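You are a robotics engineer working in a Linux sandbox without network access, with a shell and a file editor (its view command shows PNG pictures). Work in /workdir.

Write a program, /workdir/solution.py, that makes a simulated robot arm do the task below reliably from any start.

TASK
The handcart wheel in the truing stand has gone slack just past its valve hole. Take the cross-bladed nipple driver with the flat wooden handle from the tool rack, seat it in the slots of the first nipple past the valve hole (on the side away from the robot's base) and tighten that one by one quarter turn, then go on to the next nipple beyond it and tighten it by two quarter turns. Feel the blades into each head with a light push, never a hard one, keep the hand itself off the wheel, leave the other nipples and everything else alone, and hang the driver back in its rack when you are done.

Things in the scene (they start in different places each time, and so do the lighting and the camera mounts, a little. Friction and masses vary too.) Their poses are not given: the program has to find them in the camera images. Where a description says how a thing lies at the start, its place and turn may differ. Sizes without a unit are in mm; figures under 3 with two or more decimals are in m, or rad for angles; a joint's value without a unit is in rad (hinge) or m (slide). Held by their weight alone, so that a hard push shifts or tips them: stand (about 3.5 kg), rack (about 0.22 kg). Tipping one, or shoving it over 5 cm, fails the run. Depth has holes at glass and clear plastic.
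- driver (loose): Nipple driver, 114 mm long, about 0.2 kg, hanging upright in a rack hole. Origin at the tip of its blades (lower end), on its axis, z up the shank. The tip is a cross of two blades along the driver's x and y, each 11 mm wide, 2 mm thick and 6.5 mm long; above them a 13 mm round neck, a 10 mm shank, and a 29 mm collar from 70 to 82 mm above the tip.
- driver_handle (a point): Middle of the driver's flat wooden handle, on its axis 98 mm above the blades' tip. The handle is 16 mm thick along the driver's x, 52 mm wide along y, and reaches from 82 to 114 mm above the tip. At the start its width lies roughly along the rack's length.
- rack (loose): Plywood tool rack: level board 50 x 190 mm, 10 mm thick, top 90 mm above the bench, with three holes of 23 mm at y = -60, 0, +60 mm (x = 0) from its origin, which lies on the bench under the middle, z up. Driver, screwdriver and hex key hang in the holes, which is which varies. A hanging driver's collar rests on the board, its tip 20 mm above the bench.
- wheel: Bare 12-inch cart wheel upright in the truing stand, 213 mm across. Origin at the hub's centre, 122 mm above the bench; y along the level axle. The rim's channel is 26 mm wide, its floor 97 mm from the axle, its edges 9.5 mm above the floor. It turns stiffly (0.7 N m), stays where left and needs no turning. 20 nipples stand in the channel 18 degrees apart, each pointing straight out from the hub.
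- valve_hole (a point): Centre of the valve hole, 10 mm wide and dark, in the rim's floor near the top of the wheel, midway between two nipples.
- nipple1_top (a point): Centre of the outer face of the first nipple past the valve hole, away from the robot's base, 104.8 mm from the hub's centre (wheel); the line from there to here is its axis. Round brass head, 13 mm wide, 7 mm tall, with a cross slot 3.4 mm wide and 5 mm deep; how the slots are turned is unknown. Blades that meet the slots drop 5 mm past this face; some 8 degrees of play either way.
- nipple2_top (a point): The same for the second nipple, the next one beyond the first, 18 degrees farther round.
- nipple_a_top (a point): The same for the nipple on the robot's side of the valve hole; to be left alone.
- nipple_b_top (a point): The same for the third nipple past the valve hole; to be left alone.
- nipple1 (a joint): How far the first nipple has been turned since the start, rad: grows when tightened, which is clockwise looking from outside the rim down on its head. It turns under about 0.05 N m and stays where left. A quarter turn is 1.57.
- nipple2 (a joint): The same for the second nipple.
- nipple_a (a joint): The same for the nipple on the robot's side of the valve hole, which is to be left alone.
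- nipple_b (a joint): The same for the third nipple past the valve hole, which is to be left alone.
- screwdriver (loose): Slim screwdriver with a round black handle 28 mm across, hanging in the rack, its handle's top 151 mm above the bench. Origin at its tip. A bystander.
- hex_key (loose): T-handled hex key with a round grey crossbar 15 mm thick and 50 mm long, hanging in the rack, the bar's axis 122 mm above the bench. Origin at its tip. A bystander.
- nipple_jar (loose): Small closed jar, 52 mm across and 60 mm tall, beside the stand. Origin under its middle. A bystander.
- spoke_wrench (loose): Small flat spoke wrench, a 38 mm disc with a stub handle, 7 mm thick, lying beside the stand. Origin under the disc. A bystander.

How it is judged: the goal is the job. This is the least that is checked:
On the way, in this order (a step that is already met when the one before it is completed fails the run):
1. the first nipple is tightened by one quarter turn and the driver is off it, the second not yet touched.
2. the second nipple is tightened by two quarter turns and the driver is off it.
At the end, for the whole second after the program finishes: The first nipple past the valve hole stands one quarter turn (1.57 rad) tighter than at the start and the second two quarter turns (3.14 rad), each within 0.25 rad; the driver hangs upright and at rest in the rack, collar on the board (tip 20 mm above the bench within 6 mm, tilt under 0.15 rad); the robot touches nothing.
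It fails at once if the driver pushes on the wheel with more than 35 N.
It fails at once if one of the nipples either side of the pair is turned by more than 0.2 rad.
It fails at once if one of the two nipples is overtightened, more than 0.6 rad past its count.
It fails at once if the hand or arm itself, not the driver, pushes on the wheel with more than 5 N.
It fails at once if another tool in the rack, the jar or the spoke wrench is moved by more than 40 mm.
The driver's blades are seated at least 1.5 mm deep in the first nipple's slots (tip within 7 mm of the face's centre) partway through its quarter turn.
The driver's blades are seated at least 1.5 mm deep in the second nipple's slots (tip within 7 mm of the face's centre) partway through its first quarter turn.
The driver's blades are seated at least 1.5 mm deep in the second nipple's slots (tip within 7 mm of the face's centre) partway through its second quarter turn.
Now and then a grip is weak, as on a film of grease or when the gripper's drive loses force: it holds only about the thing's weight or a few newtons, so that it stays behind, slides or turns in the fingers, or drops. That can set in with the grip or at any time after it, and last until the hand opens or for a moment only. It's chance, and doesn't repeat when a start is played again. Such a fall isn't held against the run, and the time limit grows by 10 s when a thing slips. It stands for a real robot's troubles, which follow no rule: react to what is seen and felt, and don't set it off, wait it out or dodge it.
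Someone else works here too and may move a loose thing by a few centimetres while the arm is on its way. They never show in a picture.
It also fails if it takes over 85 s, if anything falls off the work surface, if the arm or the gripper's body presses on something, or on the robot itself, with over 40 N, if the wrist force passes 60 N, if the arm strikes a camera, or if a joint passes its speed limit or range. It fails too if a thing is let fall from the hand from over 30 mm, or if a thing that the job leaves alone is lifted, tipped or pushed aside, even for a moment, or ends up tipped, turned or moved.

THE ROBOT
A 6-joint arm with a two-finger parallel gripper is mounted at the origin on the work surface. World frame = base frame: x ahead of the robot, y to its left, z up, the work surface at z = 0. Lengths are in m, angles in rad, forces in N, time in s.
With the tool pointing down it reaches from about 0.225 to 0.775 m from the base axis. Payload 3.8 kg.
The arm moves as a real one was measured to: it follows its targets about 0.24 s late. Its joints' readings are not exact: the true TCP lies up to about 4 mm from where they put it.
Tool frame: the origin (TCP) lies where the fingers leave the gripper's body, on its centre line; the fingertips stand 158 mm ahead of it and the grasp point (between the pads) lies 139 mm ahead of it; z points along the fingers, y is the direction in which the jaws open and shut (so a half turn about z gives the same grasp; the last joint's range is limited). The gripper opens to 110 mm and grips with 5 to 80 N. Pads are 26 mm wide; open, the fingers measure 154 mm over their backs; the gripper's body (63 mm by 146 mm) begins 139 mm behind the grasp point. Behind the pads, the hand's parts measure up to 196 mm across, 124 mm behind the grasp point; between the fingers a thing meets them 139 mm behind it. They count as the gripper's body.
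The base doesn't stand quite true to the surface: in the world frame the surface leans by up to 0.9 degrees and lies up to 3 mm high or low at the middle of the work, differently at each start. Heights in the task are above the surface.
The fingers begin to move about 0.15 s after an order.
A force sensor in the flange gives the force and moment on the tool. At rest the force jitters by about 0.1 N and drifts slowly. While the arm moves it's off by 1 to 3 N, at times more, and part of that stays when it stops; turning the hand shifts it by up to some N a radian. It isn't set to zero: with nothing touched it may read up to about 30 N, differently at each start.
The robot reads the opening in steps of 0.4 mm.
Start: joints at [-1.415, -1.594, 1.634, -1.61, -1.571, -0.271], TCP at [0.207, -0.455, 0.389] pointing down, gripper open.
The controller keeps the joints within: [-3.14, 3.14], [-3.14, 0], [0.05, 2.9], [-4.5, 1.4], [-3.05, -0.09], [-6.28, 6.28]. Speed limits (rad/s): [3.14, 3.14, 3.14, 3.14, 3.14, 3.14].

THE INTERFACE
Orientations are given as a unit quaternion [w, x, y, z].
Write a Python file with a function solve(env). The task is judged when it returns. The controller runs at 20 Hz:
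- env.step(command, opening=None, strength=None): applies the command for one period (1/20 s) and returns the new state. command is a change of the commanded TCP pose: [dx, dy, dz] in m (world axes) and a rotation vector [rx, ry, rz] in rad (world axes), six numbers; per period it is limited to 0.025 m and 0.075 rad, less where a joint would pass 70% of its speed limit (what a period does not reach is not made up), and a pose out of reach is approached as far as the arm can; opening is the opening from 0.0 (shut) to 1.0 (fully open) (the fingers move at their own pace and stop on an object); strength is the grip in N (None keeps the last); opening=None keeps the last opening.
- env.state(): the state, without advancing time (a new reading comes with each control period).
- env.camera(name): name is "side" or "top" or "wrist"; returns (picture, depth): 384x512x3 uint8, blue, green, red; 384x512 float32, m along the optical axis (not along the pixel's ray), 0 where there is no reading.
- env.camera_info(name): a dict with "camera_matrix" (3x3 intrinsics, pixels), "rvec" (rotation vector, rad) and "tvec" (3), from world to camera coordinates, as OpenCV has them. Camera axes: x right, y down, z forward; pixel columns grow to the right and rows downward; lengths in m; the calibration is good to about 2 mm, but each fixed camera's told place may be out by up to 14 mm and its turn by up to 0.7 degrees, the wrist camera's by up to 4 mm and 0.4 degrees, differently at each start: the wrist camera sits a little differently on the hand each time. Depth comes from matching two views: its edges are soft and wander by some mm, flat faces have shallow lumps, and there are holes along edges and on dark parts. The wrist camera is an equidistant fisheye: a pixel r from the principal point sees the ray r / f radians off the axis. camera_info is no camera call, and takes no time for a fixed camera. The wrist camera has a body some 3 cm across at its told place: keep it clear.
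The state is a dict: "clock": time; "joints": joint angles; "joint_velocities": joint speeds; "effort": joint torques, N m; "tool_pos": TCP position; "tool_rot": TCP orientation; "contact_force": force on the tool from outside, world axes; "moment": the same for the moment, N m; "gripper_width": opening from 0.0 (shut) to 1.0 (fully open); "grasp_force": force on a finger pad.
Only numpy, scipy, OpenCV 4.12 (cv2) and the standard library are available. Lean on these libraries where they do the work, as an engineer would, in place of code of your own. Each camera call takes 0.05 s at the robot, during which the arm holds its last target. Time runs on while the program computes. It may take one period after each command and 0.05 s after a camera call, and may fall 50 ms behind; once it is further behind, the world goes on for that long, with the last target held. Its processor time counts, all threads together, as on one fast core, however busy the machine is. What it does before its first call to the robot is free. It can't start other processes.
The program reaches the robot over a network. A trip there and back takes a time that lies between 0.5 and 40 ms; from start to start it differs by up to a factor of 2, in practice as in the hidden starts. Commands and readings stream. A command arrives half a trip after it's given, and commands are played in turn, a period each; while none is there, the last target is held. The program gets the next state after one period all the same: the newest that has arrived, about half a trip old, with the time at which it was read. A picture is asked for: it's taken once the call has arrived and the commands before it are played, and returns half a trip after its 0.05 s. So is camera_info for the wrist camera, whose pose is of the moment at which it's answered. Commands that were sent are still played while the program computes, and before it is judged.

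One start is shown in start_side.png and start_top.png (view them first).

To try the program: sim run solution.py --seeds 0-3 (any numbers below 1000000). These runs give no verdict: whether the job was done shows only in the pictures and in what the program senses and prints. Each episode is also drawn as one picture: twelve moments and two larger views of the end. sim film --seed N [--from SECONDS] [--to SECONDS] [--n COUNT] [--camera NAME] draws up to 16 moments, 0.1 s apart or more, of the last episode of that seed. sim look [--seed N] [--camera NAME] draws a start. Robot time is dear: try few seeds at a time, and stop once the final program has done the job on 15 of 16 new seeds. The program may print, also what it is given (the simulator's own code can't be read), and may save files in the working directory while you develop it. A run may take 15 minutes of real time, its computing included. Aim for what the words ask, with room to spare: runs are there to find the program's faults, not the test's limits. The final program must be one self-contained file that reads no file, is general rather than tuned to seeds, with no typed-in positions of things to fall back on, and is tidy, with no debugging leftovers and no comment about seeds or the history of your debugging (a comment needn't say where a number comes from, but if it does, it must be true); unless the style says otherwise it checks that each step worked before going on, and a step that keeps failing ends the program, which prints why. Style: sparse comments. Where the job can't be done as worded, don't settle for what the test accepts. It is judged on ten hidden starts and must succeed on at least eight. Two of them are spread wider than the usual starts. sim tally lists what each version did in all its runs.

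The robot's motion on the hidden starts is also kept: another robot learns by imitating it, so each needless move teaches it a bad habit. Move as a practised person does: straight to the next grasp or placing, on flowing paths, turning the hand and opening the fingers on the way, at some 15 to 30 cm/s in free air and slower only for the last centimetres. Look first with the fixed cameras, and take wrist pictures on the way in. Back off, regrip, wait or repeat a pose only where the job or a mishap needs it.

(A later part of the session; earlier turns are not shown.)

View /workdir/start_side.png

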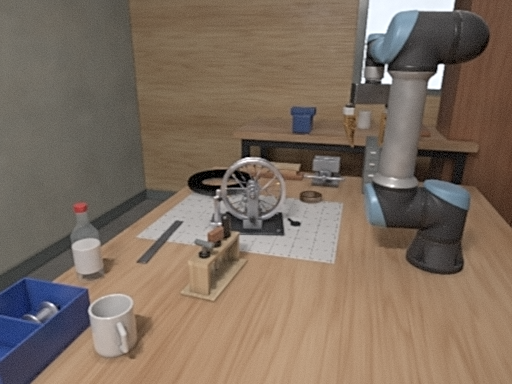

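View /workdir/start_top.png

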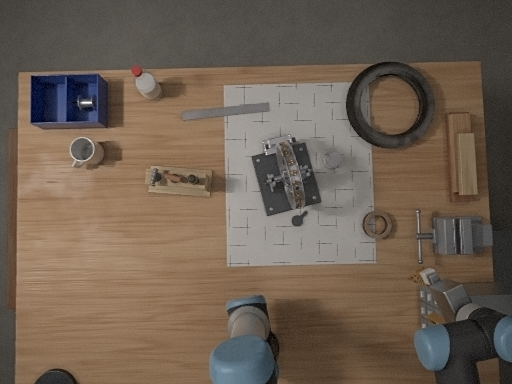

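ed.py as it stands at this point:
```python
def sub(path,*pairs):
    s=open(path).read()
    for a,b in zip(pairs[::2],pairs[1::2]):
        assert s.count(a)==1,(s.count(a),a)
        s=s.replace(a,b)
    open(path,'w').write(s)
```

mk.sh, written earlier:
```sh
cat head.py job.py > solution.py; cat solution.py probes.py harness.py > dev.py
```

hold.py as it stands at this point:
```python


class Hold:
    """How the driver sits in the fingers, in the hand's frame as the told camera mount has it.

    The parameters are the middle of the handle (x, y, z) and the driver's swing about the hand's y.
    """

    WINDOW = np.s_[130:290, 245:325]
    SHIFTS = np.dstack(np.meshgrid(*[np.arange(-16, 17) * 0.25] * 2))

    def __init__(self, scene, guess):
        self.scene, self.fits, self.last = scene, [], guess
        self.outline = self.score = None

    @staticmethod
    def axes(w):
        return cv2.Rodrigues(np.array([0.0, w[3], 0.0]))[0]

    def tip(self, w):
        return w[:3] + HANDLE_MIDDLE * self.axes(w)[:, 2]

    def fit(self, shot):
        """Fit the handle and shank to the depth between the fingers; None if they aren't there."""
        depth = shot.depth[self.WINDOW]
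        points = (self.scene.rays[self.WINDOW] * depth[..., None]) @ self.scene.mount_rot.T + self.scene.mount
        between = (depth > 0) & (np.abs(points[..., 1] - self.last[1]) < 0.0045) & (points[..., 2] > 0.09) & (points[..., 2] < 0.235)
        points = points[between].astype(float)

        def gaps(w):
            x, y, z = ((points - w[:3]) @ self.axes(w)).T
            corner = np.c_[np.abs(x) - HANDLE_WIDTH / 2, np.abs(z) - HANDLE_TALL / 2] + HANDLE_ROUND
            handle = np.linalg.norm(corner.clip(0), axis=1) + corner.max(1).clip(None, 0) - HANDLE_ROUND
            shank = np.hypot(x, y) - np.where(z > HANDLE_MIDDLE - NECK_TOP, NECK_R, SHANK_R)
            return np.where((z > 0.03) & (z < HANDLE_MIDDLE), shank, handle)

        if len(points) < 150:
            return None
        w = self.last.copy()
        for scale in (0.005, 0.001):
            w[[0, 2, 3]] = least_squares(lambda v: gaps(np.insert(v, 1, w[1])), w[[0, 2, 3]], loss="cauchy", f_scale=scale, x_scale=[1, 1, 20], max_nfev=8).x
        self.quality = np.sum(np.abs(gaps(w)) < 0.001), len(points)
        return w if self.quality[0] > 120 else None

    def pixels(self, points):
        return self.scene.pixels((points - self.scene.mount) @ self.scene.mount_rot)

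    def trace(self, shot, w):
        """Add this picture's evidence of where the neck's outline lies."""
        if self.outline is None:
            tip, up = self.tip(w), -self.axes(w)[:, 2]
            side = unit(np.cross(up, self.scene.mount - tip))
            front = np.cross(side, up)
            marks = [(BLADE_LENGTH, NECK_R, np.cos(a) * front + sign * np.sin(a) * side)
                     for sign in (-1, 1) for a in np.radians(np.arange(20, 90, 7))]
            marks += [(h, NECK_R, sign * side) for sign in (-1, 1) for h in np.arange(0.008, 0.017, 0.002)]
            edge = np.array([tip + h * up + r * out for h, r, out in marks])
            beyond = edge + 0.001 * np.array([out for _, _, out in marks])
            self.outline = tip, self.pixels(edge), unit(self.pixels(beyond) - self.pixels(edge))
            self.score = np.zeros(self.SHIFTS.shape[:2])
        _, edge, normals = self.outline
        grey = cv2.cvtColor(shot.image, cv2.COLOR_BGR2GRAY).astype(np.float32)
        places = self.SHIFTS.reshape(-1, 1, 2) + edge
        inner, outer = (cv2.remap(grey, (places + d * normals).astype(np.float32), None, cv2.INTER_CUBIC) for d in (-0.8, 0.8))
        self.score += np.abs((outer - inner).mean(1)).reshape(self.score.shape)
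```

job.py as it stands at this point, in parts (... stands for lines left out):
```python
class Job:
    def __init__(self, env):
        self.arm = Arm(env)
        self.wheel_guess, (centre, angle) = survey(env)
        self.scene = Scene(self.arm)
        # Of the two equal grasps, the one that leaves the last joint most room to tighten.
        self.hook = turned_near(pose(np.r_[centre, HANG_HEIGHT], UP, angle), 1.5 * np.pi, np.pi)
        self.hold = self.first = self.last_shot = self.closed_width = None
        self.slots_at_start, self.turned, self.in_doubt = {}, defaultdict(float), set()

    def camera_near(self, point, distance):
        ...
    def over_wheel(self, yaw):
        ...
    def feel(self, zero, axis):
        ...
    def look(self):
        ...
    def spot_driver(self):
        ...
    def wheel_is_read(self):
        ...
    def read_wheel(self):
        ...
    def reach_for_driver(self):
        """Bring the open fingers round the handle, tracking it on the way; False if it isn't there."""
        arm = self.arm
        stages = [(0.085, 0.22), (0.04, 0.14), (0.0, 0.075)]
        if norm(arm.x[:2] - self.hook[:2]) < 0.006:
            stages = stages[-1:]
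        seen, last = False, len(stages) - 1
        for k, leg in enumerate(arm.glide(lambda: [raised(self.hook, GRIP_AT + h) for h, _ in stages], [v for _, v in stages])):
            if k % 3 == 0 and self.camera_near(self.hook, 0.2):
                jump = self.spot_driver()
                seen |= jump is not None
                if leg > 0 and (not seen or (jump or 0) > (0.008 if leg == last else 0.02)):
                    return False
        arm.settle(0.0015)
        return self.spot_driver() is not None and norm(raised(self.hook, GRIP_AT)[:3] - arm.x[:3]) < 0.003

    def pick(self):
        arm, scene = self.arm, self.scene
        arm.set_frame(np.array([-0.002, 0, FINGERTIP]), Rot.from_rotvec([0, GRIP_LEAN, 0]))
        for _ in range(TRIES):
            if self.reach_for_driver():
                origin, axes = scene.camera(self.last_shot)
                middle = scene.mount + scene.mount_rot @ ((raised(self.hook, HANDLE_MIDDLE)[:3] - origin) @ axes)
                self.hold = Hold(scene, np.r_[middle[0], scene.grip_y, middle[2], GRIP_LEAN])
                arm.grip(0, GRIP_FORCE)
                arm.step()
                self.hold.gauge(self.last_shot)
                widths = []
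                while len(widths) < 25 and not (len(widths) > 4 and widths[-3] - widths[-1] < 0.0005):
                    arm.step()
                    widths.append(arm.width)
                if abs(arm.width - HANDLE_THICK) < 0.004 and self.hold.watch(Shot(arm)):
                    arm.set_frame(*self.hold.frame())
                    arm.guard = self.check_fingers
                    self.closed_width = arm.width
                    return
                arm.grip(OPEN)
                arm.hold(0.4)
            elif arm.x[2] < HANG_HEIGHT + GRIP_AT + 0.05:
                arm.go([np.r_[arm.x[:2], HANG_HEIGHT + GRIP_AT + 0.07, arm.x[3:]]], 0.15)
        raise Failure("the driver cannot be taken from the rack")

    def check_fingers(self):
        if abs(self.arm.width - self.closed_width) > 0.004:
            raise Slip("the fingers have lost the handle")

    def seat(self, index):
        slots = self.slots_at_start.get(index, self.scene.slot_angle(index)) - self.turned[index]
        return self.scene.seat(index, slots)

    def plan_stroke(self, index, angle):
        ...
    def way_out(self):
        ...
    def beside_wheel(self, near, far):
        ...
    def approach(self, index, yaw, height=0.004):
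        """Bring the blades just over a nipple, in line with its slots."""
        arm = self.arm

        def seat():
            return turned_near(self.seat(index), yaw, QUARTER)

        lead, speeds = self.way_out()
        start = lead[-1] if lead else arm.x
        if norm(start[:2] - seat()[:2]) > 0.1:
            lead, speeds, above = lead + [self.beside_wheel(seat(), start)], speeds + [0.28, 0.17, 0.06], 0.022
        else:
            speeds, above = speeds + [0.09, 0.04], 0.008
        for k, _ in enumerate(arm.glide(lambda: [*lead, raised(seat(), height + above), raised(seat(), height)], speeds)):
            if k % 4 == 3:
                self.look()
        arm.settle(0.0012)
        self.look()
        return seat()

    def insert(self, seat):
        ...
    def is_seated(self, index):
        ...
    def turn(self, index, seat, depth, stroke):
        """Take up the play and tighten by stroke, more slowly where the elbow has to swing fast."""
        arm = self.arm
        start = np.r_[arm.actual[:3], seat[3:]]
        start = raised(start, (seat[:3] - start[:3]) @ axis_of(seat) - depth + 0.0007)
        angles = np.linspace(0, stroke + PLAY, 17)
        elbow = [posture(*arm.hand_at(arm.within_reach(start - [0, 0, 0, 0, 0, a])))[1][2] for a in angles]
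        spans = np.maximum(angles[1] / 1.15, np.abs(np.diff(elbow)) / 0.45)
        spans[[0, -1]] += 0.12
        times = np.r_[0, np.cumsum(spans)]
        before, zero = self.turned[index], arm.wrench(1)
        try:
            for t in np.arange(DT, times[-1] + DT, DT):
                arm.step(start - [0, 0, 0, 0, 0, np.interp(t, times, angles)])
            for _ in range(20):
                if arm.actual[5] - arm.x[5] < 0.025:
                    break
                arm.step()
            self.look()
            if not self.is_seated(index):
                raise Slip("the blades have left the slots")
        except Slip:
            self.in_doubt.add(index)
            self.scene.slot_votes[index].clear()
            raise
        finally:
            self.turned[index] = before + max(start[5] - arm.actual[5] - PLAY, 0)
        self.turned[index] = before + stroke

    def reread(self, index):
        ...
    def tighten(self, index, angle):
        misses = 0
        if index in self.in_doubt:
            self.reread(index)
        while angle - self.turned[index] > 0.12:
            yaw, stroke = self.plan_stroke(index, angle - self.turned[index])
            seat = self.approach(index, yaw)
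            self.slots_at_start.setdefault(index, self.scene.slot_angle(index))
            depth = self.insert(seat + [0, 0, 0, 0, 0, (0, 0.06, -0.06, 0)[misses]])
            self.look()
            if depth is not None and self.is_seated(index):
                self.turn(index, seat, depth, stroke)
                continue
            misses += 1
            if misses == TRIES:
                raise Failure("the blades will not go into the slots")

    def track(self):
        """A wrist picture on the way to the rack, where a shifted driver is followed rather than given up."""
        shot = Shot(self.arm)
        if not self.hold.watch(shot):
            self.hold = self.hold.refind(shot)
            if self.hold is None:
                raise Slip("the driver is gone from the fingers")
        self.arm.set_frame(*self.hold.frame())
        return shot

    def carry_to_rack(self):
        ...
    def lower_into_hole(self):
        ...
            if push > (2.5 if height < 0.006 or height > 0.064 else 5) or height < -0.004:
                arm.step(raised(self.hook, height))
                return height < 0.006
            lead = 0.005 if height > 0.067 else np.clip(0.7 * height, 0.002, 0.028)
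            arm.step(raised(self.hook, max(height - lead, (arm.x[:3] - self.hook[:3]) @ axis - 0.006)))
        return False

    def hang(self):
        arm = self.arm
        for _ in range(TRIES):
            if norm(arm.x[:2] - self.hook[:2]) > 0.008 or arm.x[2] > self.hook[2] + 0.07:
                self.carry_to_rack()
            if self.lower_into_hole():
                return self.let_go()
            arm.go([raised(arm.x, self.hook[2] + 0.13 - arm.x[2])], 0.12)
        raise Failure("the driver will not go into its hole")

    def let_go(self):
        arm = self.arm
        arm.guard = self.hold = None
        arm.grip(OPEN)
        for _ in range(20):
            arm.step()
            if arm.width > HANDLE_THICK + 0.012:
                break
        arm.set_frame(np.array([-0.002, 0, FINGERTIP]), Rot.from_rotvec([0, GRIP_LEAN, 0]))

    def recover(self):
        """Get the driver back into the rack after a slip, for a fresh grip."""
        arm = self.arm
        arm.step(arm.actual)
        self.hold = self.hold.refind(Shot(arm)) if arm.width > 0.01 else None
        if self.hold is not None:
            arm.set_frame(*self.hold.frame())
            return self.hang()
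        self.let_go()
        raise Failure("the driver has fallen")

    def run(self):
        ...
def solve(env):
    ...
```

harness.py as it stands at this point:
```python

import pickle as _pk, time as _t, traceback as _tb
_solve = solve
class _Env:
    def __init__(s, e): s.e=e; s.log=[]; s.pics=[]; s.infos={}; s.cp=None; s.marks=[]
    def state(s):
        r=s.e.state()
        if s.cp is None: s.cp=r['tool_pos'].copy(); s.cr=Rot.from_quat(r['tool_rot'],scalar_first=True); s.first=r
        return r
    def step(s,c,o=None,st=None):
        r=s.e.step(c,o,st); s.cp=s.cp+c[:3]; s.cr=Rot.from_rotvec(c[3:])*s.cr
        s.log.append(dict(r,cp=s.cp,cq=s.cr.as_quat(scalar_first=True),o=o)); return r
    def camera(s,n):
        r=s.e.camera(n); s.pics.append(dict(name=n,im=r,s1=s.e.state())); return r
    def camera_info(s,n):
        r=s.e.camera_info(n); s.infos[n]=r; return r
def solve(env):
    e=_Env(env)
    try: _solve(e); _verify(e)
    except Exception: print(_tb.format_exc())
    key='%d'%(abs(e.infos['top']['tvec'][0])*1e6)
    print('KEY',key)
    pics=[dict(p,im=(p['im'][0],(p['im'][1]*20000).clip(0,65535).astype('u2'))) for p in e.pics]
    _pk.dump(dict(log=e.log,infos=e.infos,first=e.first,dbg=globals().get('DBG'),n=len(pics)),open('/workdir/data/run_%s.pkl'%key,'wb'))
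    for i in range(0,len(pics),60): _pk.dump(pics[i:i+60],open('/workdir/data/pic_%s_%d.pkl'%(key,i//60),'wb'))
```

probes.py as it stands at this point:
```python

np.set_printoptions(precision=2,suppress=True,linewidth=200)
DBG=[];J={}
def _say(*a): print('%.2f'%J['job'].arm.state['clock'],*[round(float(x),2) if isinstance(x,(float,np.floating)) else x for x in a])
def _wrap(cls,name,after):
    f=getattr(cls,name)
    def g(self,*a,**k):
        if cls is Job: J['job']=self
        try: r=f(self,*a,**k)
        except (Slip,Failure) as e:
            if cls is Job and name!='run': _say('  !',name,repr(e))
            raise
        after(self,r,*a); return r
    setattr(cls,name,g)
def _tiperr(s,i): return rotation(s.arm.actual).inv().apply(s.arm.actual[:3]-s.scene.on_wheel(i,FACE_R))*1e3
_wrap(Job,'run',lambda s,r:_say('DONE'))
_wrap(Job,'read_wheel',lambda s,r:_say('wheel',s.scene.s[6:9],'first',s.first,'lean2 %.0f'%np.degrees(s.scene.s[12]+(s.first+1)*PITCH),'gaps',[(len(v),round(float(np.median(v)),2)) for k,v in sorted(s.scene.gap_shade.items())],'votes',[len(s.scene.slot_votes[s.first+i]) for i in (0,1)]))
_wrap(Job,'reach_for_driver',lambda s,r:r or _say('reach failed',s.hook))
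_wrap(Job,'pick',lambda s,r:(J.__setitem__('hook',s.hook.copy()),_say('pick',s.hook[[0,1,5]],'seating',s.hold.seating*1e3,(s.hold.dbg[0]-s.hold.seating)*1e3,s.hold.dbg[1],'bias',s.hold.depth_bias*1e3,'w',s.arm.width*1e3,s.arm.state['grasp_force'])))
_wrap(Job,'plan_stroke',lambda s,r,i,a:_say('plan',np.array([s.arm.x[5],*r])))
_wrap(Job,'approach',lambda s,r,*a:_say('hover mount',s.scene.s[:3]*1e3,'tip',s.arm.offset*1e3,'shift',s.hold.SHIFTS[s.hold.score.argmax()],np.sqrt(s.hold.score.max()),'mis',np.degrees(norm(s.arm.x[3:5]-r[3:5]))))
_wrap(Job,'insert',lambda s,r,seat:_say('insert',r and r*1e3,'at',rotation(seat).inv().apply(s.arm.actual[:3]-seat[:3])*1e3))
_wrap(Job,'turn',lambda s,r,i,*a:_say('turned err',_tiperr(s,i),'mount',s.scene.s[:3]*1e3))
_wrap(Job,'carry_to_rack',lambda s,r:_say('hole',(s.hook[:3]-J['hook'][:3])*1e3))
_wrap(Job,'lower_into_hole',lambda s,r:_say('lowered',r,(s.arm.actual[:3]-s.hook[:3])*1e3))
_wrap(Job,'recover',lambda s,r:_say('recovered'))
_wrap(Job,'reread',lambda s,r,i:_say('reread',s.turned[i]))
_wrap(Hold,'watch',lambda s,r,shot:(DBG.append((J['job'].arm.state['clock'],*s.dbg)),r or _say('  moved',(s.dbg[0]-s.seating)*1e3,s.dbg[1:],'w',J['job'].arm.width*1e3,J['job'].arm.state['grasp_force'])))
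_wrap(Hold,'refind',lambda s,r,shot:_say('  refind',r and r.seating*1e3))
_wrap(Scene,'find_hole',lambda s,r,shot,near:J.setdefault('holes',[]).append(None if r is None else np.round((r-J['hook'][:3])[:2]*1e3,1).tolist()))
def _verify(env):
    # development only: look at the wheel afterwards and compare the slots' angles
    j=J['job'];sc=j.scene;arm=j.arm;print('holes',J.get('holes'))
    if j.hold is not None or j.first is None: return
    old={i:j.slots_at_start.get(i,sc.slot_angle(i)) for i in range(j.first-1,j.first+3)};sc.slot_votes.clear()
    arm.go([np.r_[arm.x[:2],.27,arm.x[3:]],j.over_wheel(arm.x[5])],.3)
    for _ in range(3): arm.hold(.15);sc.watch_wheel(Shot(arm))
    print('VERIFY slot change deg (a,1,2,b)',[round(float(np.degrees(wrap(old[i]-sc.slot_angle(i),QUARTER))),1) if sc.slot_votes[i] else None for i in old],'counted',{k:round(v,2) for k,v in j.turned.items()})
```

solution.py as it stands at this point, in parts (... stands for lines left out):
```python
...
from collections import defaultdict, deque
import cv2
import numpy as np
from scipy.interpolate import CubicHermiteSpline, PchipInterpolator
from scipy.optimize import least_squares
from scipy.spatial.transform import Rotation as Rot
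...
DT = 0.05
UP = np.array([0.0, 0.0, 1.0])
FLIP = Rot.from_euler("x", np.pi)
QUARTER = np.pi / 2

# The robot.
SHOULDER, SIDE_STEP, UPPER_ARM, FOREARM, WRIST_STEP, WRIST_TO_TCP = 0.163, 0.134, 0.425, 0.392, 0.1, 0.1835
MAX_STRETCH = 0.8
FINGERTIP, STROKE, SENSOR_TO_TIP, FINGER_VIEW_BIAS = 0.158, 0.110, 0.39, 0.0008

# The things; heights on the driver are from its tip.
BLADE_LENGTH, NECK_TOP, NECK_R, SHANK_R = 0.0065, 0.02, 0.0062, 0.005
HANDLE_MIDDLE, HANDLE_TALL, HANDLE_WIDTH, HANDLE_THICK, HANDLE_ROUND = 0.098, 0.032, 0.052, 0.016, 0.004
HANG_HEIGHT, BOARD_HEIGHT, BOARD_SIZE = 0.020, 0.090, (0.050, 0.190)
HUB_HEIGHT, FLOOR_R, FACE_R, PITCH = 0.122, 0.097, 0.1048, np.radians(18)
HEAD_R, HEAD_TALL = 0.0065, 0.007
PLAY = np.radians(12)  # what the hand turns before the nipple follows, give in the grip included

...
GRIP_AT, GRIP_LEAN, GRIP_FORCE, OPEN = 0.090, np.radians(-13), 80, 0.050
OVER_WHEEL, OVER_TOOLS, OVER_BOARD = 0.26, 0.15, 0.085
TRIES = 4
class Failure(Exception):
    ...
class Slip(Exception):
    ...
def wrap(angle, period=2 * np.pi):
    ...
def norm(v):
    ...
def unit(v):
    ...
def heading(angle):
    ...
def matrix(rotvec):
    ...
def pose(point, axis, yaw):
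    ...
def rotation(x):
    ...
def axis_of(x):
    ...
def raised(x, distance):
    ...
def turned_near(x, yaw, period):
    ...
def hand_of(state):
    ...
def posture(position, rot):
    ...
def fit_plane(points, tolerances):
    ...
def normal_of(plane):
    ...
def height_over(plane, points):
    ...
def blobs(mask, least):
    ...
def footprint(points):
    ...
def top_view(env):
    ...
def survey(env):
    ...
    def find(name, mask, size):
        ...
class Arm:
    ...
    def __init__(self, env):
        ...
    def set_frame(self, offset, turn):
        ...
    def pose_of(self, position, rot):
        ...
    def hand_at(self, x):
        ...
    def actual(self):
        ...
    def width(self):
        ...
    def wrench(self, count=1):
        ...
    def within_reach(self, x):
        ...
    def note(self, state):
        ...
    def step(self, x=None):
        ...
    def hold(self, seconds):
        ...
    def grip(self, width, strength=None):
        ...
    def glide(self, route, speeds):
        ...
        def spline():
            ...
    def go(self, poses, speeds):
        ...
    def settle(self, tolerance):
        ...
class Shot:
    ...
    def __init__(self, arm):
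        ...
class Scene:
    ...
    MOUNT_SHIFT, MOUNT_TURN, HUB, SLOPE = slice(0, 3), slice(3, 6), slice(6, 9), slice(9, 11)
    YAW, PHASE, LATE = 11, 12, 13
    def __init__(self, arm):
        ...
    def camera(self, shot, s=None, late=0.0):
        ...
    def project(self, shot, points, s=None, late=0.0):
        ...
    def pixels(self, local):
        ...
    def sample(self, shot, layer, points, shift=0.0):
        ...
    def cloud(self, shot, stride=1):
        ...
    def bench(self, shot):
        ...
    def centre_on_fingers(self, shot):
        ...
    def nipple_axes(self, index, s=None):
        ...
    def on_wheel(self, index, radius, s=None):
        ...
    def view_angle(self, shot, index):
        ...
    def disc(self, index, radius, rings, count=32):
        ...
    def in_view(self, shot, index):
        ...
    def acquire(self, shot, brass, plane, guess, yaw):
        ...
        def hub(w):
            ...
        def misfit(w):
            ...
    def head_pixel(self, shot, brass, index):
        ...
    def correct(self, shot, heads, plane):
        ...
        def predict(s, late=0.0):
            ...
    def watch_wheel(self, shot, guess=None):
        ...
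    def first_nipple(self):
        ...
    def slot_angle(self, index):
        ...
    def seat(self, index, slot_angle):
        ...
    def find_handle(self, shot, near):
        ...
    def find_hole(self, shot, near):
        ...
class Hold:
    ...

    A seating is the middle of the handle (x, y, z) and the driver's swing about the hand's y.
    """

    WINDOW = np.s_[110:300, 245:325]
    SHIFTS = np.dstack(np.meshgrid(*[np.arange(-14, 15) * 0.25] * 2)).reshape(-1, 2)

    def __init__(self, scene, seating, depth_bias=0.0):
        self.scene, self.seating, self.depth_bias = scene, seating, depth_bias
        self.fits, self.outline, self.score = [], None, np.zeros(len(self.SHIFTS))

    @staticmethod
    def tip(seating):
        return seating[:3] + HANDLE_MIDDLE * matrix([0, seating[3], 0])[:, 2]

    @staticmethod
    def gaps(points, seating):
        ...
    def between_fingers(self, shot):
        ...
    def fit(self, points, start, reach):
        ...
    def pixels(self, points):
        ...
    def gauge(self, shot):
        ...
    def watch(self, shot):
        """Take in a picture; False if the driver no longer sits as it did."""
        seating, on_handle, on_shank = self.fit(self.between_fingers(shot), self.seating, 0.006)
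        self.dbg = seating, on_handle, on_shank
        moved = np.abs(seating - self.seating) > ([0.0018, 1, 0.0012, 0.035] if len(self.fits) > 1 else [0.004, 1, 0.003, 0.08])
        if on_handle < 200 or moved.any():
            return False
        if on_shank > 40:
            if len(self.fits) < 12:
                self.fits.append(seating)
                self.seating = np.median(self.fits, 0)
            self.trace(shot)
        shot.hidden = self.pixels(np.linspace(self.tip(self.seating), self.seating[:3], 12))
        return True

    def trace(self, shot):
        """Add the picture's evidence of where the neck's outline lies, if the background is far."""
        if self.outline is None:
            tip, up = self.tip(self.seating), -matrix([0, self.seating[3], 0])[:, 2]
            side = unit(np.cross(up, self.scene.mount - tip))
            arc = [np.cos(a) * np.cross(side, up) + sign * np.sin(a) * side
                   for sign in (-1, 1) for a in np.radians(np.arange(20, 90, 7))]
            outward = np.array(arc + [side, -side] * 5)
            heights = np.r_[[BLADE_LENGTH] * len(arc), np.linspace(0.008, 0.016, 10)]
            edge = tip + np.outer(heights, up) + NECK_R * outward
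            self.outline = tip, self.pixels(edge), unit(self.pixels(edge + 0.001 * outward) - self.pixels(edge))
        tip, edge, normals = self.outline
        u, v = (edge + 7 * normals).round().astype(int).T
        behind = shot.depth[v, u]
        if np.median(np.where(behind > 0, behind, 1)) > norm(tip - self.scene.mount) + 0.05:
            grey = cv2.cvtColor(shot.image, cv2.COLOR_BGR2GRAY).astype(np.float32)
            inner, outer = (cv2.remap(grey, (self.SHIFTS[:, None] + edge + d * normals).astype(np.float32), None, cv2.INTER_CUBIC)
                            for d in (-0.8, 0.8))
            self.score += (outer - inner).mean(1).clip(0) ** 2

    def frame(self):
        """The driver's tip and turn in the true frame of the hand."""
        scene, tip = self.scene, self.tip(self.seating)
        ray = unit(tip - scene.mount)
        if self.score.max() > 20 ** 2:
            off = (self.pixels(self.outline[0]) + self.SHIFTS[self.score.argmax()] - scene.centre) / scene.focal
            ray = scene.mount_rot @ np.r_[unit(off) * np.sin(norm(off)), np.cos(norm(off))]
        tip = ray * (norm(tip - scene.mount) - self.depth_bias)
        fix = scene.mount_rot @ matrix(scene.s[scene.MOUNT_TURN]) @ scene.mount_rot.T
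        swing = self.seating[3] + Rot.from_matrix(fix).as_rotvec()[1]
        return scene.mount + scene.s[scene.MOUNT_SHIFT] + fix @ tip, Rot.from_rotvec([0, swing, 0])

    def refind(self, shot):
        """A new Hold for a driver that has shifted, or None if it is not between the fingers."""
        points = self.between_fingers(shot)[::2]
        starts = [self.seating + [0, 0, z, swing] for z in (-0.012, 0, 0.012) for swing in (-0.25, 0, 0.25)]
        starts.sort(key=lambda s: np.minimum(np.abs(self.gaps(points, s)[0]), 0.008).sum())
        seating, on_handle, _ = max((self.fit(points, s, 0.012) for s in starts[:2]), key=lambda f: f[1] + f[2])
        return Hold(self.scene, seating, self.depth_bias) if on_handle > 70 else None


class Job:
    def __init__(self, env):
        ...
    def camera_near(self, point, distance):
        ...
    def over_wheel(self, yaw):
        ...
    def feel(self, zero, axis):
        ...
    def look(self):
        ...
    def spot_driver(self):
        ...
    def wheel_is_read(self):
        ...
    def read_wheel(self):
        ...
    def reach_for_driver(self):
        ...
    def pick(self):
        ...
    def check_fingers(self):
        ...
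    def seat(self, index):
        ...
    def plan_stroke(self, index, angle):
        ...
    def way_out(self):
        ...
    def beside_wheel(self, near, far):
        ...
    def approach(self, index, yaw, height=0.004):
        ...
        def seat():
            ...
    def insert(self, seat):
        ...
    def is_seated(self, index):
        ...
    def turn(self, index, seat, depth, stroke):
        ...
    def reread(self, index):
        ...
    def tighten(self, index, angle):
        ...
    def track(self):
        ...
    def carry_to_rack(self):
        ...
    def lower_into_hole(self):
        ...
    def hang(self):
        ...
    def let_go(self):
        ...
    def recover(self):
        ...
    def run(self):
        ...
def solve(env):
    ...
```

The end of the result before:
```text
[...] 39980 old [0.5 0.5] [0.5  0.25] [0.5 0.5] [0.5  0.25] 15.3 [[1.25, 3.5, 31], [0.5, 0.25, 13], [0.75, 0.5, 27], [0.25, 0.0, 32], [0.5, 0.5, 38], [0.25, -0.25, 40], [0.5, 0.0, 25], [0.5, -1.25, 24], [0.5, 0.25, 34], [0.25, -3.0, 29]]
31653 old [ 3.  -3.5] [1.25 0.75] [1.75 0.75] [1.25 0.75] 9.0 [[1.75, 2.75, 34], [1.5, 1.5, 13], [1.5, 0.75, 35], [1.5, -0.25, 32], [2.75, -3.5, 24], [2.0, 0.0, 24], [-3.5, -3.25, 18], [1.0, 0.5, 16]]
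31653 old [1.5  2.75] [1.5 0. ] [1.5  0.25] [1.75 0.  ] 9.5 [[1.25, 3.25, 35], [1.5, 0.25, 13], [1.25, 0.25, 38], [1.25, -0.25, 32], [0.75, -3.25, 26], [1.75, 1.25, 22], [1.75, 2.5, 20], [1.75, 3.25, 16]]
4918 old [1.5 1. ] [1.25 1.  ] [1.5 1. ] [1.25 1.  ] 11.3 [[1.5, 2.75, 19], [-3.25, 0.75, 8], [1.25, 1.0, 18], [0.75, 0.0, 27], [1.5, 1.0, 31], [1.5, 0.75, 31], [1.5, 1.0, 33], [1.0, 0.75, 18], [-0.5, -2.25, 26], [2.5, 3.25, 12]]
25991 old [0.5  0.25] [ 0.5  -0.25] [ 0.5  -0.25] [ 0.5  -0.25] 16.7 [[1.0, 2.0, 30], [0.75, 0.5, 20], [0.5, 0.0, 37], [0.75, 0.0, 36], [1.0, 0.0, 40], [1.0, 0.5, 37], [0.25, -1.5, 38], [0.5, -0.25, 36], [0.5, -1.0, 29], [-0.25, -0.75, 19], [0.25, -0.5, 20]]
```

```bash
cd /workdir; python3 - <<'E'
from ed import sub
s=open('head.py').read()
a=s.index("        tip, edge, normals = self.outline\n");b=s.index("    def frame(self)")
s=s[:a]+'''        _, edge, normals = self.outline
        grey = cv2.cvtColor(shot.image, cv2.COLOR_BGR2GRAY).astype(np.float32)
        inner, outer = (cv2.remap(grey, (self.SHIFTS[:, None] + edge + d * normals).astype(np.float32), None, cv2.INTER_CUBIC)
                        for d in (-0.8, 0.8))
        self.score += np.log(np.abs(outer - inner) + 3).mean(1)

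'''+s[b:]
open('head.py','w').write(s)
sub('head.py',
"lies, if the background is far.","lies.",
"0.0062, 0.005","0.0063, 0.005",
"""    def __init__(self, scene, seating, depth_bias=0.0):
        self.scene, self.seating, self.depth_bias = scene, seating, depth_bias
        self.fits, self.outline, self.score = [], None, np.zeros(len(self.SHIFTS))
""","""    def __init__(self, scene, seating, earlier=None):
        self.scene, self.seating, self.fits, self.outline = scene, seating, [], None
        self.depth_bias = earlier.depth_bias if earlier else 0.0
        # How well the neck's outline fits at each shift, in pixels, from where the depth puts it.
        self.score = -1.5 * norm(self.SHIFTS - earlier.shift) ** 2 if earlier else -0.06 * norm(self.SHIFTS) ** 2

    @property
    def shift(self):
        return self.SHIFTS[self.score.argmax()]
""",
"""        if on_shank > 40:
            if len(self.fits) < 12:
                self.fits.append(seating)
                self.seating = np.median(self.fits, 0)
            self.trace(shot)
""","""        if on_shank > 40 and len(self.fits) < 10:
            self.fits.append(seating)
            self.seating = np.median(self.fits, 0)
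            if len(self.fits) > 1:
                self.trace(shot)
""",
"""        if self.score.max() > 20 ** 2:
            off = (self.pixels(self.outline[0]) + self.SHIFTS[self.score.argmax()] - scene.centre) / scene.focal
""","""        if len(self.fits) > 2:
            off = (self.pixels(self.outline[0]) + self.shift - scene.centre) / scene.focal
""",
"Hold(self.scene, seating, self.depth_bias) if","Hold(self.scene, seating, self) if",
)
sub('job.py',
"self.hold = self.first = self.last_shot = self.closed_width = None","self.hold = self.first = self.last_shot = None",
"""        arm.set_frame(np.array([-0.002, 0, FINGERTIP]), Rot.from_rotvec([0, GRIP_LEAN, 0]))
        for _ in range(TRIES):""","""        self.use_fingertips()
        for _ in range(TRIES):""",
"""                break
        arm.set_frame(np.array([-0.002, 0, FINGERTIP]), Rot.from_rotvec([0, GRIP_LEAN, 0]))
""","""                break
        self.use_fingertips()
""",
"""    def pick(self):""","""    def use_fingertips(self):
        self.arm.set_frame(np.array([-0.002, 0, FINGERTIP + self.scene.s[2] / 2]), Rot.from_rotvec([0, GRIP_LEAN, 0]))

    def pick(self):""",
"""if abs(arm.width - HANDLE_THICK) < 0.004 and self.hold.watch(Shot(arm)):""","""if self.has_handle() and self.is_firm() and self.hold.watch(Shot(arm)):""",
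"""                    arm.guard = self.check_fingers
                    self.closed_width = arm.width
""","",
"""    def check_fingers(self):
        if abs(self.arm.width - self.closed_width) > 0.004:
            raise Slip("the fingers have lost the handle")
""","""    def has_handle(self):
        return 0.007 < self.arm.width < HANDLE_THICK + 0.004

    def is_firm(self):
        return self.arm.state["grasp_force"] > 0.7 * GRIP_FORCE

    def guard_handle(self):
        if not self.has_handle():
            raise Slip("the fingers have lost the handle")

    def guard_grip(self):
        self.guard_handle()
        if not self.is_firm():
            raise Slip("the grip has gone weak")
""",
"""        arm = self.arm

        def seat():""","""        arm = self.arm
        arm.guard = self.guard_grip

        def seat():""",
"""        before, zero = self.turned[index], arm.wrench(1)
""","""        before, arm.guard = self.turned[index], self.guard_handle
""",
"""            self.look()
            if not self.is_seated(index):
""","""            self.scene.watch_wheel(self.track())
            if not self.is_seated(index):
""",
"""    def hang(self):
        arm = self.arm
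""","""    def hang(self):
        arm = self.arm
        arm.guard = self.guard_handle
""",
"A wrist picture on the way to the rack, where a shifted driver is followed rather than given up.","A wrist picture in which a driver that has shifted is followed rather than given up.",
)
s=open('job.py').read()
a=s.index("    def recover(self)");b=s.index("def solve(env)")
s=s[:a]+'''    def recover(self, may_go_on):
        """After a slip, go on if the grip is sound again; else get the driver back into the rack."""
        arm = self.arm
        arm.guard = None
        arm.step(arm.x + 0.5 * DT * arm.v)
        self.hold = self.hold.refind(Shot(arm)) if self.has_handle() else None
        if self.hold is None:
            self.let_go()
            raise Failure("the driver has fallen")
        arm.set_frame(*self.hold.frame())
        _, _, height, swing = self.hold.seating
        if not (may_go_on and self.is_firm() and abs(height - 0.15) < 0.007 and -0.15 < swing - GRIP_LEAN < 0.07):
            self.hang()

    def run(self):
        arm, counts = self.arm, (1, 2)
        arm.grip(OPEN)
        self.read_wheel()
        slipped, slips = False, 0
        for _ in range(3 * TRIES):
            left = [(self.first + i, n * QUARTER) for i, n in enumerate(counts)
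                    if self.first + i in self.in_doubt or n * QUARTER - self.turned[self.first + i] > TURN_TOLERANCE]
            try:
                if slipped:
                    slipped = False
                    self.recover(may_go_on=slips == 1)
                elif left and self.hold is None:
                    self.pick()
                    slips = 0
                elif left:
                    self.tighten(*left[0])
                elif self.hold is not None:
                    self.hang()
                else:
                    break
            except Slip as slip:
                print(slip)
                slipped, slips = True, slips + 1
        else:
            raise Failure("the driver keeps slipping")
        arm.go([raised(arm.x, 0.06)], 0.15)
        if self.spot_driver() is None:
            raise Failure("the driver is not seen hanging in the rack")


'''+s[b:]
s=s.replace("self.turned[index] > 0.12","self.turned[index] > TURN_TOLERANCE").replace("range(3 * TRIES)","range(5 * TRIES)")
open('job.py','w').write(s)
sub('head.py',"TRIES = 4","TRIES, TURN_TOLERANCE = 4, 0.12")
sub('probes.py',"s.hold.SHIFTS[s.hold.score.argmax()],np.sqrt(s.hold.score.max())","s.hold.shift","_wrap(Job,'recover',lambda s,r:","_wrap(Job,'recover',lambda s,r,*a:","_wrap(Job,'plan_stroke',lambda s,r,i,a:_say('plan',np.array([s.arm.x[5],*r])))\n","",
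"'mis',np","'yaw',r[5],'mis',np")
s=open('harness.py').read()
s=s.replace("    print('KEY',key)\n","""    print('KEY',key)
    w=[(round(s['clock'],2),round(s['grasp_force'])) for s in e.log if s['o']==0 and 0.5<s['grasp_force']<60 and s['gripper_width']<.16]
    if len(w)>1: print('WEAK',w[0],w[len(w)//2],w[-1],len(w))
""")
open('harness.py','w').write(s)
E
rm data/pic_* ; sh mk.sh; sim run dev.py --seeds 10-19 | grep -v -E "drawn|printed|holes"
```

```text
seed 10: ran (32.22 s, 0.07 s of it while the program computed)
  peaks (forces smoothed over 0.04 s; joint_speed as a share of its limit): {'wrist_N': 7.17, 'joint_speed': 0.4}
    3.35 wheel [ 0.64 -0.06  0.12] first -1 lean2 2 gaps [(5, -0.75), (5, 0.13), (5, 0.16)] votes [5, 5]
    5.92 pick [0.55 0.16 4.85] seating [   2.42    2.86  151.34 -226.89] [-0.37  0.   -0.69 19.87] 674 bias 0.88 w 13.35 79.99
    5.97   ! approach Slip('the grip has gone weak')
    the grip has gone weak
    6.08   refind [   2.      2.86  150.64 -207.89]
    6.28 lowered True [-0.11 -0.41 -0.17]
    6.53 recovered
    7.64 pick [0.55 0.16 4.84] seating [   2.43    2.86  150.   -226.89] [-0.5   0.    0.57 21.27] 654 bias 0.93 w 11.95 80.0
    10.62 hover mount [-1.9  -2.17  0.19] tip [-23.58   0.39 245.75] shift [-0.5 -0.5] yaw 4.3 mis 0.13
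    12.43 insert 5.61 at [0.03 0.08 6.08]
    14.65 turned err [0.61 1.33 5.28] mount [-0.59 -2.43  0.45]
    17.26 hover mount [-0.95 -2.63  1.97] tip [-22.27  -0.08 247.51] shift [-0.5 -0.5] yaw 1.32 mis 0.02
    18.96 insert 5.65 at [ 0.01 -0.16  5.97]
    22.57 turned err [-0.26 -0.57  5.72] mount [-1.01 -2.94  1.55]
    25.21 hole [ 2.11  0.75 -1.48]
    27.56 lowered True [-0.01  0.02 -0.03]
    28.52 DONE
    VERIFY slot change deg (a,1,2,b) [None, -0.7, -0.6, -0.4] counted {-1: 1.57, 0: 3.14}
    KEY 6552
    WEAK (5.97, 34) (6.18, 29) (6.28, 29) 6
seed 11: ran (38.88 s, 0.18 s of it while the program computed)
  peaks (forces smoothed over 0.04 s; joint_speed as a share of its limit): {'wrist_N': 8.58, 'joint_speed': 0.41}
    3.05 wheel [ 0.63 -0.13  0.12] first 0 lean2 12 gaps [(4, 0.04), (7, -0.69), (7, 0.12), (5, 0.03)] votes [7, 7]
    5.87 pick [0.58 0.29 4.46] seating [   2.44   -0.77  150.72 -226.89] [-0.76  0.   -0.69 17.9 ] 674 bias 0.49 w 13.35 79.99
    9.46 hover mount [-2.76 -0.4  -1.02] tip [-24.33  -0.17 244.3 ] shift [1.   0.25] yaw 3.76 mis 0.2
    11.21 insert 5.13 at [0.1  0.04 5.57]
    13.44 turned err [-0.03  0.41  4.38] mount [-1.97 -0.52 -0.65]
    16.77 hover mount [-1.94 -0.6  -0.84] tip [-23.32  -0.29 244.46] shift [1.   0.25] yaw 0.1 mis 0.05
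    18.38 insert 5.16 at [-0.01 -0.03  5.41]
    20.69 turned err [-0.31  0.07  4.92] mount [-1.97 -0.57 -0.96]
    23.77 hover mount [-1.92 -0.46 -1.37] tip [-23.27  -0.23 243.92] shift [1.   0.25] yaw 0.1 mis 0.02
    25.37 insert 4.89 at [0.05 0.08 5.17]
    27.68 turned err [-0.2   0.16  4.43] mount [-1.92 -0.46 -1.26]
    31.00 hole [0.83 1.56 1.99]
    33.45 lowered True [ 0.08 -0.02 -0.58]
    34.42 DONE
    VERIFY slot change deg (a,1,2,b) [0.2, -0.1, -0.2, None] counted {0: 1.57, 1: 3.14}
    KEY 44370
seed 12: ran (29.14 s, 0.16 s of it while the program computed)
  peaks (forces smoothed over 0.04 s; joint_speed as a share of its limit): {'wrist_N': 8.18, 'joint_speed': 0.45}
    3.04 wheel [ 0.55 -0.08  0.13] first 0 lean2 15 gaps [(4, 0.08), (5, -0.82), (6, 0.18), (5, 0.06)] votes [6, 7]
    5.66 pick [0.58 0.18 4.47] seating [   0.04    1.84  151.42 -226.89] [-0.37  0.   -1.42 36.41] 552 bias 0.52 w 13.35 80.0
    8.72 hover mount [ 0.95 -1.34  0.44] tip [-22.34  -0.72 245.77] shift [0.75 0.5 ] yaw 4.01 mis 0.16
    10.38 insert 4.41 at [-0.01  0.    4.92]
    12.60 turned err [-0.52  1.54  2.97] mount [ 3.   -0.61  1.98]
    14.09 hover mount [ 2.93 -0.45  2.  ] tip [-20.4   -0.23 247.3 ] shift [0.75 0.5 ] yaw 2.33 mis 3.47
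    15.69 insert 4.35 at [-0.03  0.03  4.68]
    19.42 turned err [-0.01  0.27  3.59] mount [ 2.72 -0.24  2.18]
    22.03 hole [-0.56 -0.93 -2.17]
    24.33 lowered True [ 0.01 -0.03  0.78]
    25.24 DONE
    VERIFY slot change deg (a,1,2,b) [1.6, -0.6, 0.2, None] counted {0: 1.57, 1: 3.14}
    KEY 26836
seed 13: ran (30.69 s, 0.09 s of it while the program computed)
  peaks (forces smoothed over 0.04 s; joint_speed as a share of its limit): {'wrist_N': 7.68, 'joint_speed': 0.41}
    3.45 wheel [ 0.59 -0.01  0.12] first -1 lean2 -2 gaps [(4, -0.63), (6, 0.15), (7, 0.1), (5, -0.0)] votes [5, 7]
    6.17 pick [0.53 0.33 4.56] seating [   0.     -1.42  151.29 -226.89] [-0.28  0.   -1.3   0.26] 606 bias 0.11 w 13.35 80.0
    9.55 hover mount [-0.01  0.44  0.72] tip [-22.38  -0.44 245.85] shift [1.   0.75] yaw 3.84 mis 0.03
    11.15 insert 4.32 at [0.2  0.1  4.73]
    13.37 turned err [-0.11  0.37  4.05] mount [0.76 0.75 0.95]
    15.13 hover mount [0.48 0.89 1.94] tip [-21.72  -0.32 247.03] shift [1.   0.75] yaw 1.61 mis 0.02
    16.73 insert 4.48 at [-0.   -0.15  4.93]
    20.36 turned err [ 0.18 -0.02  3.98] mount [0.43 0.87 1.95]
    23.30 hole [ 0.81  0.18 -1.77]
    25.60 lowered True [-0.   -0.01  0.48]
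    26.57 DONE
    VERIFY slot change deg (a,1,2,b) [None, -0.7, -0.9, -0.7] counted {-1: 1.57, 0: 3.14}
    KEY 45237
seed 14: ran (30.09 s, 0.17 s of it while the program computed)
  peaks (forces smoothed over 0.04 s; joint_speed as a share of its limit): {'wrist_N': 9.62, 'joint_speed': 0.44}
    3.39 wheel [ 0.63 -0.04  0.12] first -1 lean2 5 gaps [(1, -0.03), (5, -0.58), (6, 0.08), (7, 0.07), (2, 0.03)] votes [6, 7]
    6.12 pick [0.52 0.22 4.61] seating [   3.89   -0.52  151.19 -226.89] [ 0.15  0.   -2.36 25.  ] 623 bias -0.65 w 13.35 80.0
    9.30 hover mount [-3.05  0.71  0.45] tip [-22.24  -0.2  245.98] shift [-0.25 -0.5 ] yaw 4.35 mis 0.05
    10.70 insert 3.64 at [0.08 0.17 3.92]
    12.92 turned err [-0.52  0.85  2.96] mount [-1.87  1.07  1.2 ]
    14.94 hover mount [-1.54  0.93 -0.11] tip [-20.35  -0.03 245.36] shift [-0.25 -0.5 ] yaw 1.85 mis 0.04
    16.49 insert 4.01 at [ 0.06 -0.03  4.45]
    20.12 turned err [-0.34  0.1   4.12] mount [-1.59  0.86 -0.42]
    22.78 hole [ 0.5  -0.3   0.36]
    25.13 lowered True [ 0.13 -0.01  0.52]
    26.09 DONE
    VERIFY slot change deg (a,1,2,b) [None, 1.4, -1.0, None] counted {-1: 1.57, 0: 3.14}
    KEY 14754
seed 15: ran (32.32 s, 0.17 s of it while the program computed)
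  peaks (forces smoothed over 0.04 s; joint_speed as a share of its limit): {'wrist_N': 8.1, 'joint_speed': 0.4}
    3.16 wheel [ 0.55 -0.03  0.12] first 0 lean2 17 gaps [(5, 0.02), (6, -0.5), (7, 0.08), (4, 0.01)] votes [6, 6]
    6.18 pick [0.55 0.29 4.76] seating [   0.98    4.39  150.79 -226.89] [ 0.06  0.   -0.29  2.54] 658 bias 0.77 w 13.35 79.98
    9.42 hover mount [ 2.55 -3.82 -0.16] tip [-20.53  -0.61 245.31] shift [0.5 0.5] yaw 5.2 mis 0.11
    11.12 insert 5.29 at [-0.1   0.07  5.6 ]
    13.35 turned err [0.14 0.2  3.61] mount [ 2.76 -3.89  0.81]
    16.23 hover mount [ 2.67 -4.12  2.05] tip [-20.44  -0.88 247.52] shift [0.5 0.5] yaw 1.94 mis 0.95
    18.07 insert 5.21 at [0.13 0.23 5.75]
    21.85 turned err [-0.02 -0.29  4.44] mount [ 2.67 -4.08  2.17]
    24.73 hole [ 1.57 -1.61 -0.25]
    27.23 lowered True [ 0.02  0.01 -1.17]
    28.20 DONE
    VERIFY slot change deg (a,1,2,b) [-1.9, -0.6, -0.6, None] counted {0: 1.57, 1: 3.14}
    KEY 39319
seed 16: ran (29.21 s, 0.12 s of it while the program computed)
  peaks (forces smoothed over 0.04 s; joint_speed as a share of its limit): {'wrist_N': 8.43, 'joint_speed': 0.42}
    3.06 wheel [ 0.46 -0.03  0.13] first 0 lean2 20 gaps [(6, 0.05), (5, -0.74), (6, 0.09)] votes [6, 6]
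    5.86 pick [0.46 0.24 5.07] seating [   3.24    1.69  150.96 -226.89] [-0.11  0.   -0.8   5.52] 607 bias 0.38 w 13.35 79.99
    8.95 hover mount [-1.1  -1.68  0.73] tip [-21.21  -0.32 246.24] shift [1. 0.] yaw 5.51 mis 0.05
    10.60 insert 4.84 at [-0.1   0.05  5.15]
    12.82 turned err [-0.03  0.37  3.21] mount [-0.85 -1.76  1.89]
    14.31 hover mount [-0.84 -1.75  2.1 ] tip [-20.96  -0.59 247.6 ] shift [1.25 0.  ] yaw 4.0 mis 0.0
    16.11 insert 4.9 at [-0.06  0.02  5.44]
    19.73 turned err [ 0.09 -0.04  4.76] mount [-0.73 -1.69  1.62]
    22.69 hole [ 0.65 -2.94 -2.16]
    24.99 lowered True [0.04 0.04 0.82]
    25.96 DONE
    VERIFY slot change deg (a,1,2,b) [1.4, -0.6, -1.6, None] counted {0: 1.57, 1: 3.14}
    KEY 45083
seed 17: ran (31.07 s, 0.09 s of it while the program computed)
  peaks (forces smoothed over 0.04 s; joint_speed as a share of its limit): {'wrist_N': 10.21, 'joint_speed': 0.4}
    2.95 wheel [ 0.6  -0.13  0.12] first -1 lean2 10 gaps [(4, 0.04), (7, -0.87), (7, 0.12), (3, 0.17)] votes [7, 7]
    5.67 pick [0.44 0.25 4.85] seating [  -0.67    1.86  151.04 -226.89] [-0.18  0.   -1.98 19.22] 588 bias -0.42 w 13.35 80.0
    9.26 hover mount [ 2.33 -2.24  0.83] tip [-21.12  -0.71 245.99] shift [1.25 0.5 ] yaw 4.34 mis 0.09
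    10.71 insert 3.93 at [-0.03  0.19  4.22]
    12.93 turned err [-0.4   0.3   3.39] mount [ 2.92 -1.66  1.12]
    15.07 hover mount [ 3.18 -1.66  0.08] tip [-20.04  -0.04 245.2 ] shift [1.25 0.5 ] yaw 1.72 mis 0.45
    16.57 insert 3.7 at [-0.03  0.12  4.11]
    20.38 turned err [0.15 0.12 3.04] mount [ 3.08 -1.62  0.19]
    23.64 hole [ 0.09 -1.26 -0.18]
    25.89 lowered True [0.18 0.   0.96]
    26.80 DONE
    VERIFY slot change deg (a,1,2,b) [1.9, -0.6, -0.8, None] counted {-1: 1.57, 0: 3.14}
    KEY 47573
seed 18: ran (33.24 s, 0.09 s of it while the program computed)
  peaks (forces smoothed over 0.04 s; joint_speed as a share of its limit): {'wrist_N': 14.61, 'joint_speed': 0.41}
    2.80 wheel [ 0.56 -0.19  0.13] first 0 lean2 12 gaps [(2, 0.05), (7, -0.9), (7, 0.09), (5, 0.02)] votes [7, 7]
    6.14 pick [0.42 0.26 4.28] seating [  -0.42   -0.56  151.25 -226.89] [-0.81  0.    0.16  0.9 ] 689 bias 1.35 w 13.35 79.99
    10.00 hover mount [-1.23  0.28 -0.45] tip [-24.24  -0.42 245.12] shift [0.25 0.75] yaw 4.34 mis 0.05
    11.65 insert 5.11 at [0.04 0.14 5.44]
    13.88 turned err [0.2  0.92 2.58] mount [-0.35  0.17  1.75]
    16.43 hover mount [-1.32  0.03  5.09] tip [-24.24  -0.67 250.64] shift [0.25 0.75] yaw 1.43 mis 0.09
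    18.18 insert 5.01 at [ 0.09 -0.1   5.41]
    21.79 turned err [ 0.1  -0.33  4.59] mount [-1.33 -0.1   5.06]
    25.23 hole [ 2.32  1.65 -4.77]
    27.73 lowered True [ 0.07 -0.03 -0.38]
    28.70 DONE
    VERIFY slot change deg (a,1,2,b) [-1.3, -0.6, -1.4, None] counted {0: 1.57, 1: 3.14}
    KEY 37289
seed 19: ran (31.32 s, 0.07 s of it while the program computed)
  peaks (forces smoothed over 0.04 s; joint_speed as a share of its limit): {'wrist_N': 12.88, 'joint_speed': 0.41}
    3.04 wheel [ 0.46 -0.02  0.12] first 0 lean2 13 gaps [(2, 0.12), (5, -0.64), (5, 0.08), (5, 0.08)] votes [5, 6]
    5.58 pick [0.42 0.32 4.7 ] seating [   1.23    2.74  151.36 -226.89] [ 0.4   0.   -1.27 26.15] 682 bias 0.21 w 13.35 80.0
    8.92 hover mount [-1.63 -2.61 -0.76] tip [-22.58   0.08 244.76] shift [0.25 0.  ] yaw 4.06 mis 0.05
    10.87 insert 5.6 at [0.01 0.08 6.08]
    13.09 turned err [-0.54  1.1   4.39] mount [-0.54 -2.28  0.23]
    15.17 hover mount [-0.65 -2.27  0.71] tip [-21.07   0.09 246.13] shift [0.25 0.  ] yaw 1.55 mis 0.01
    17.07 insert 5.42 at [-0.01  0.06  5.87]
    20.70 turned err [0.18 0.04 4.83] mount [-0.6  -2.27  0.76]
    23.75 hole [ 0.78 -0.27  1.15]
    26.35 lowered True [ 0.04 -0.   -1.56]
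    27.31 DONE
    VERIFY slot change deg (a,1,2,b) [-3.3, -0.7, -0.7, None] counted {0: 1.57, 1: 3.14}
    KEY 24157
10 run
```

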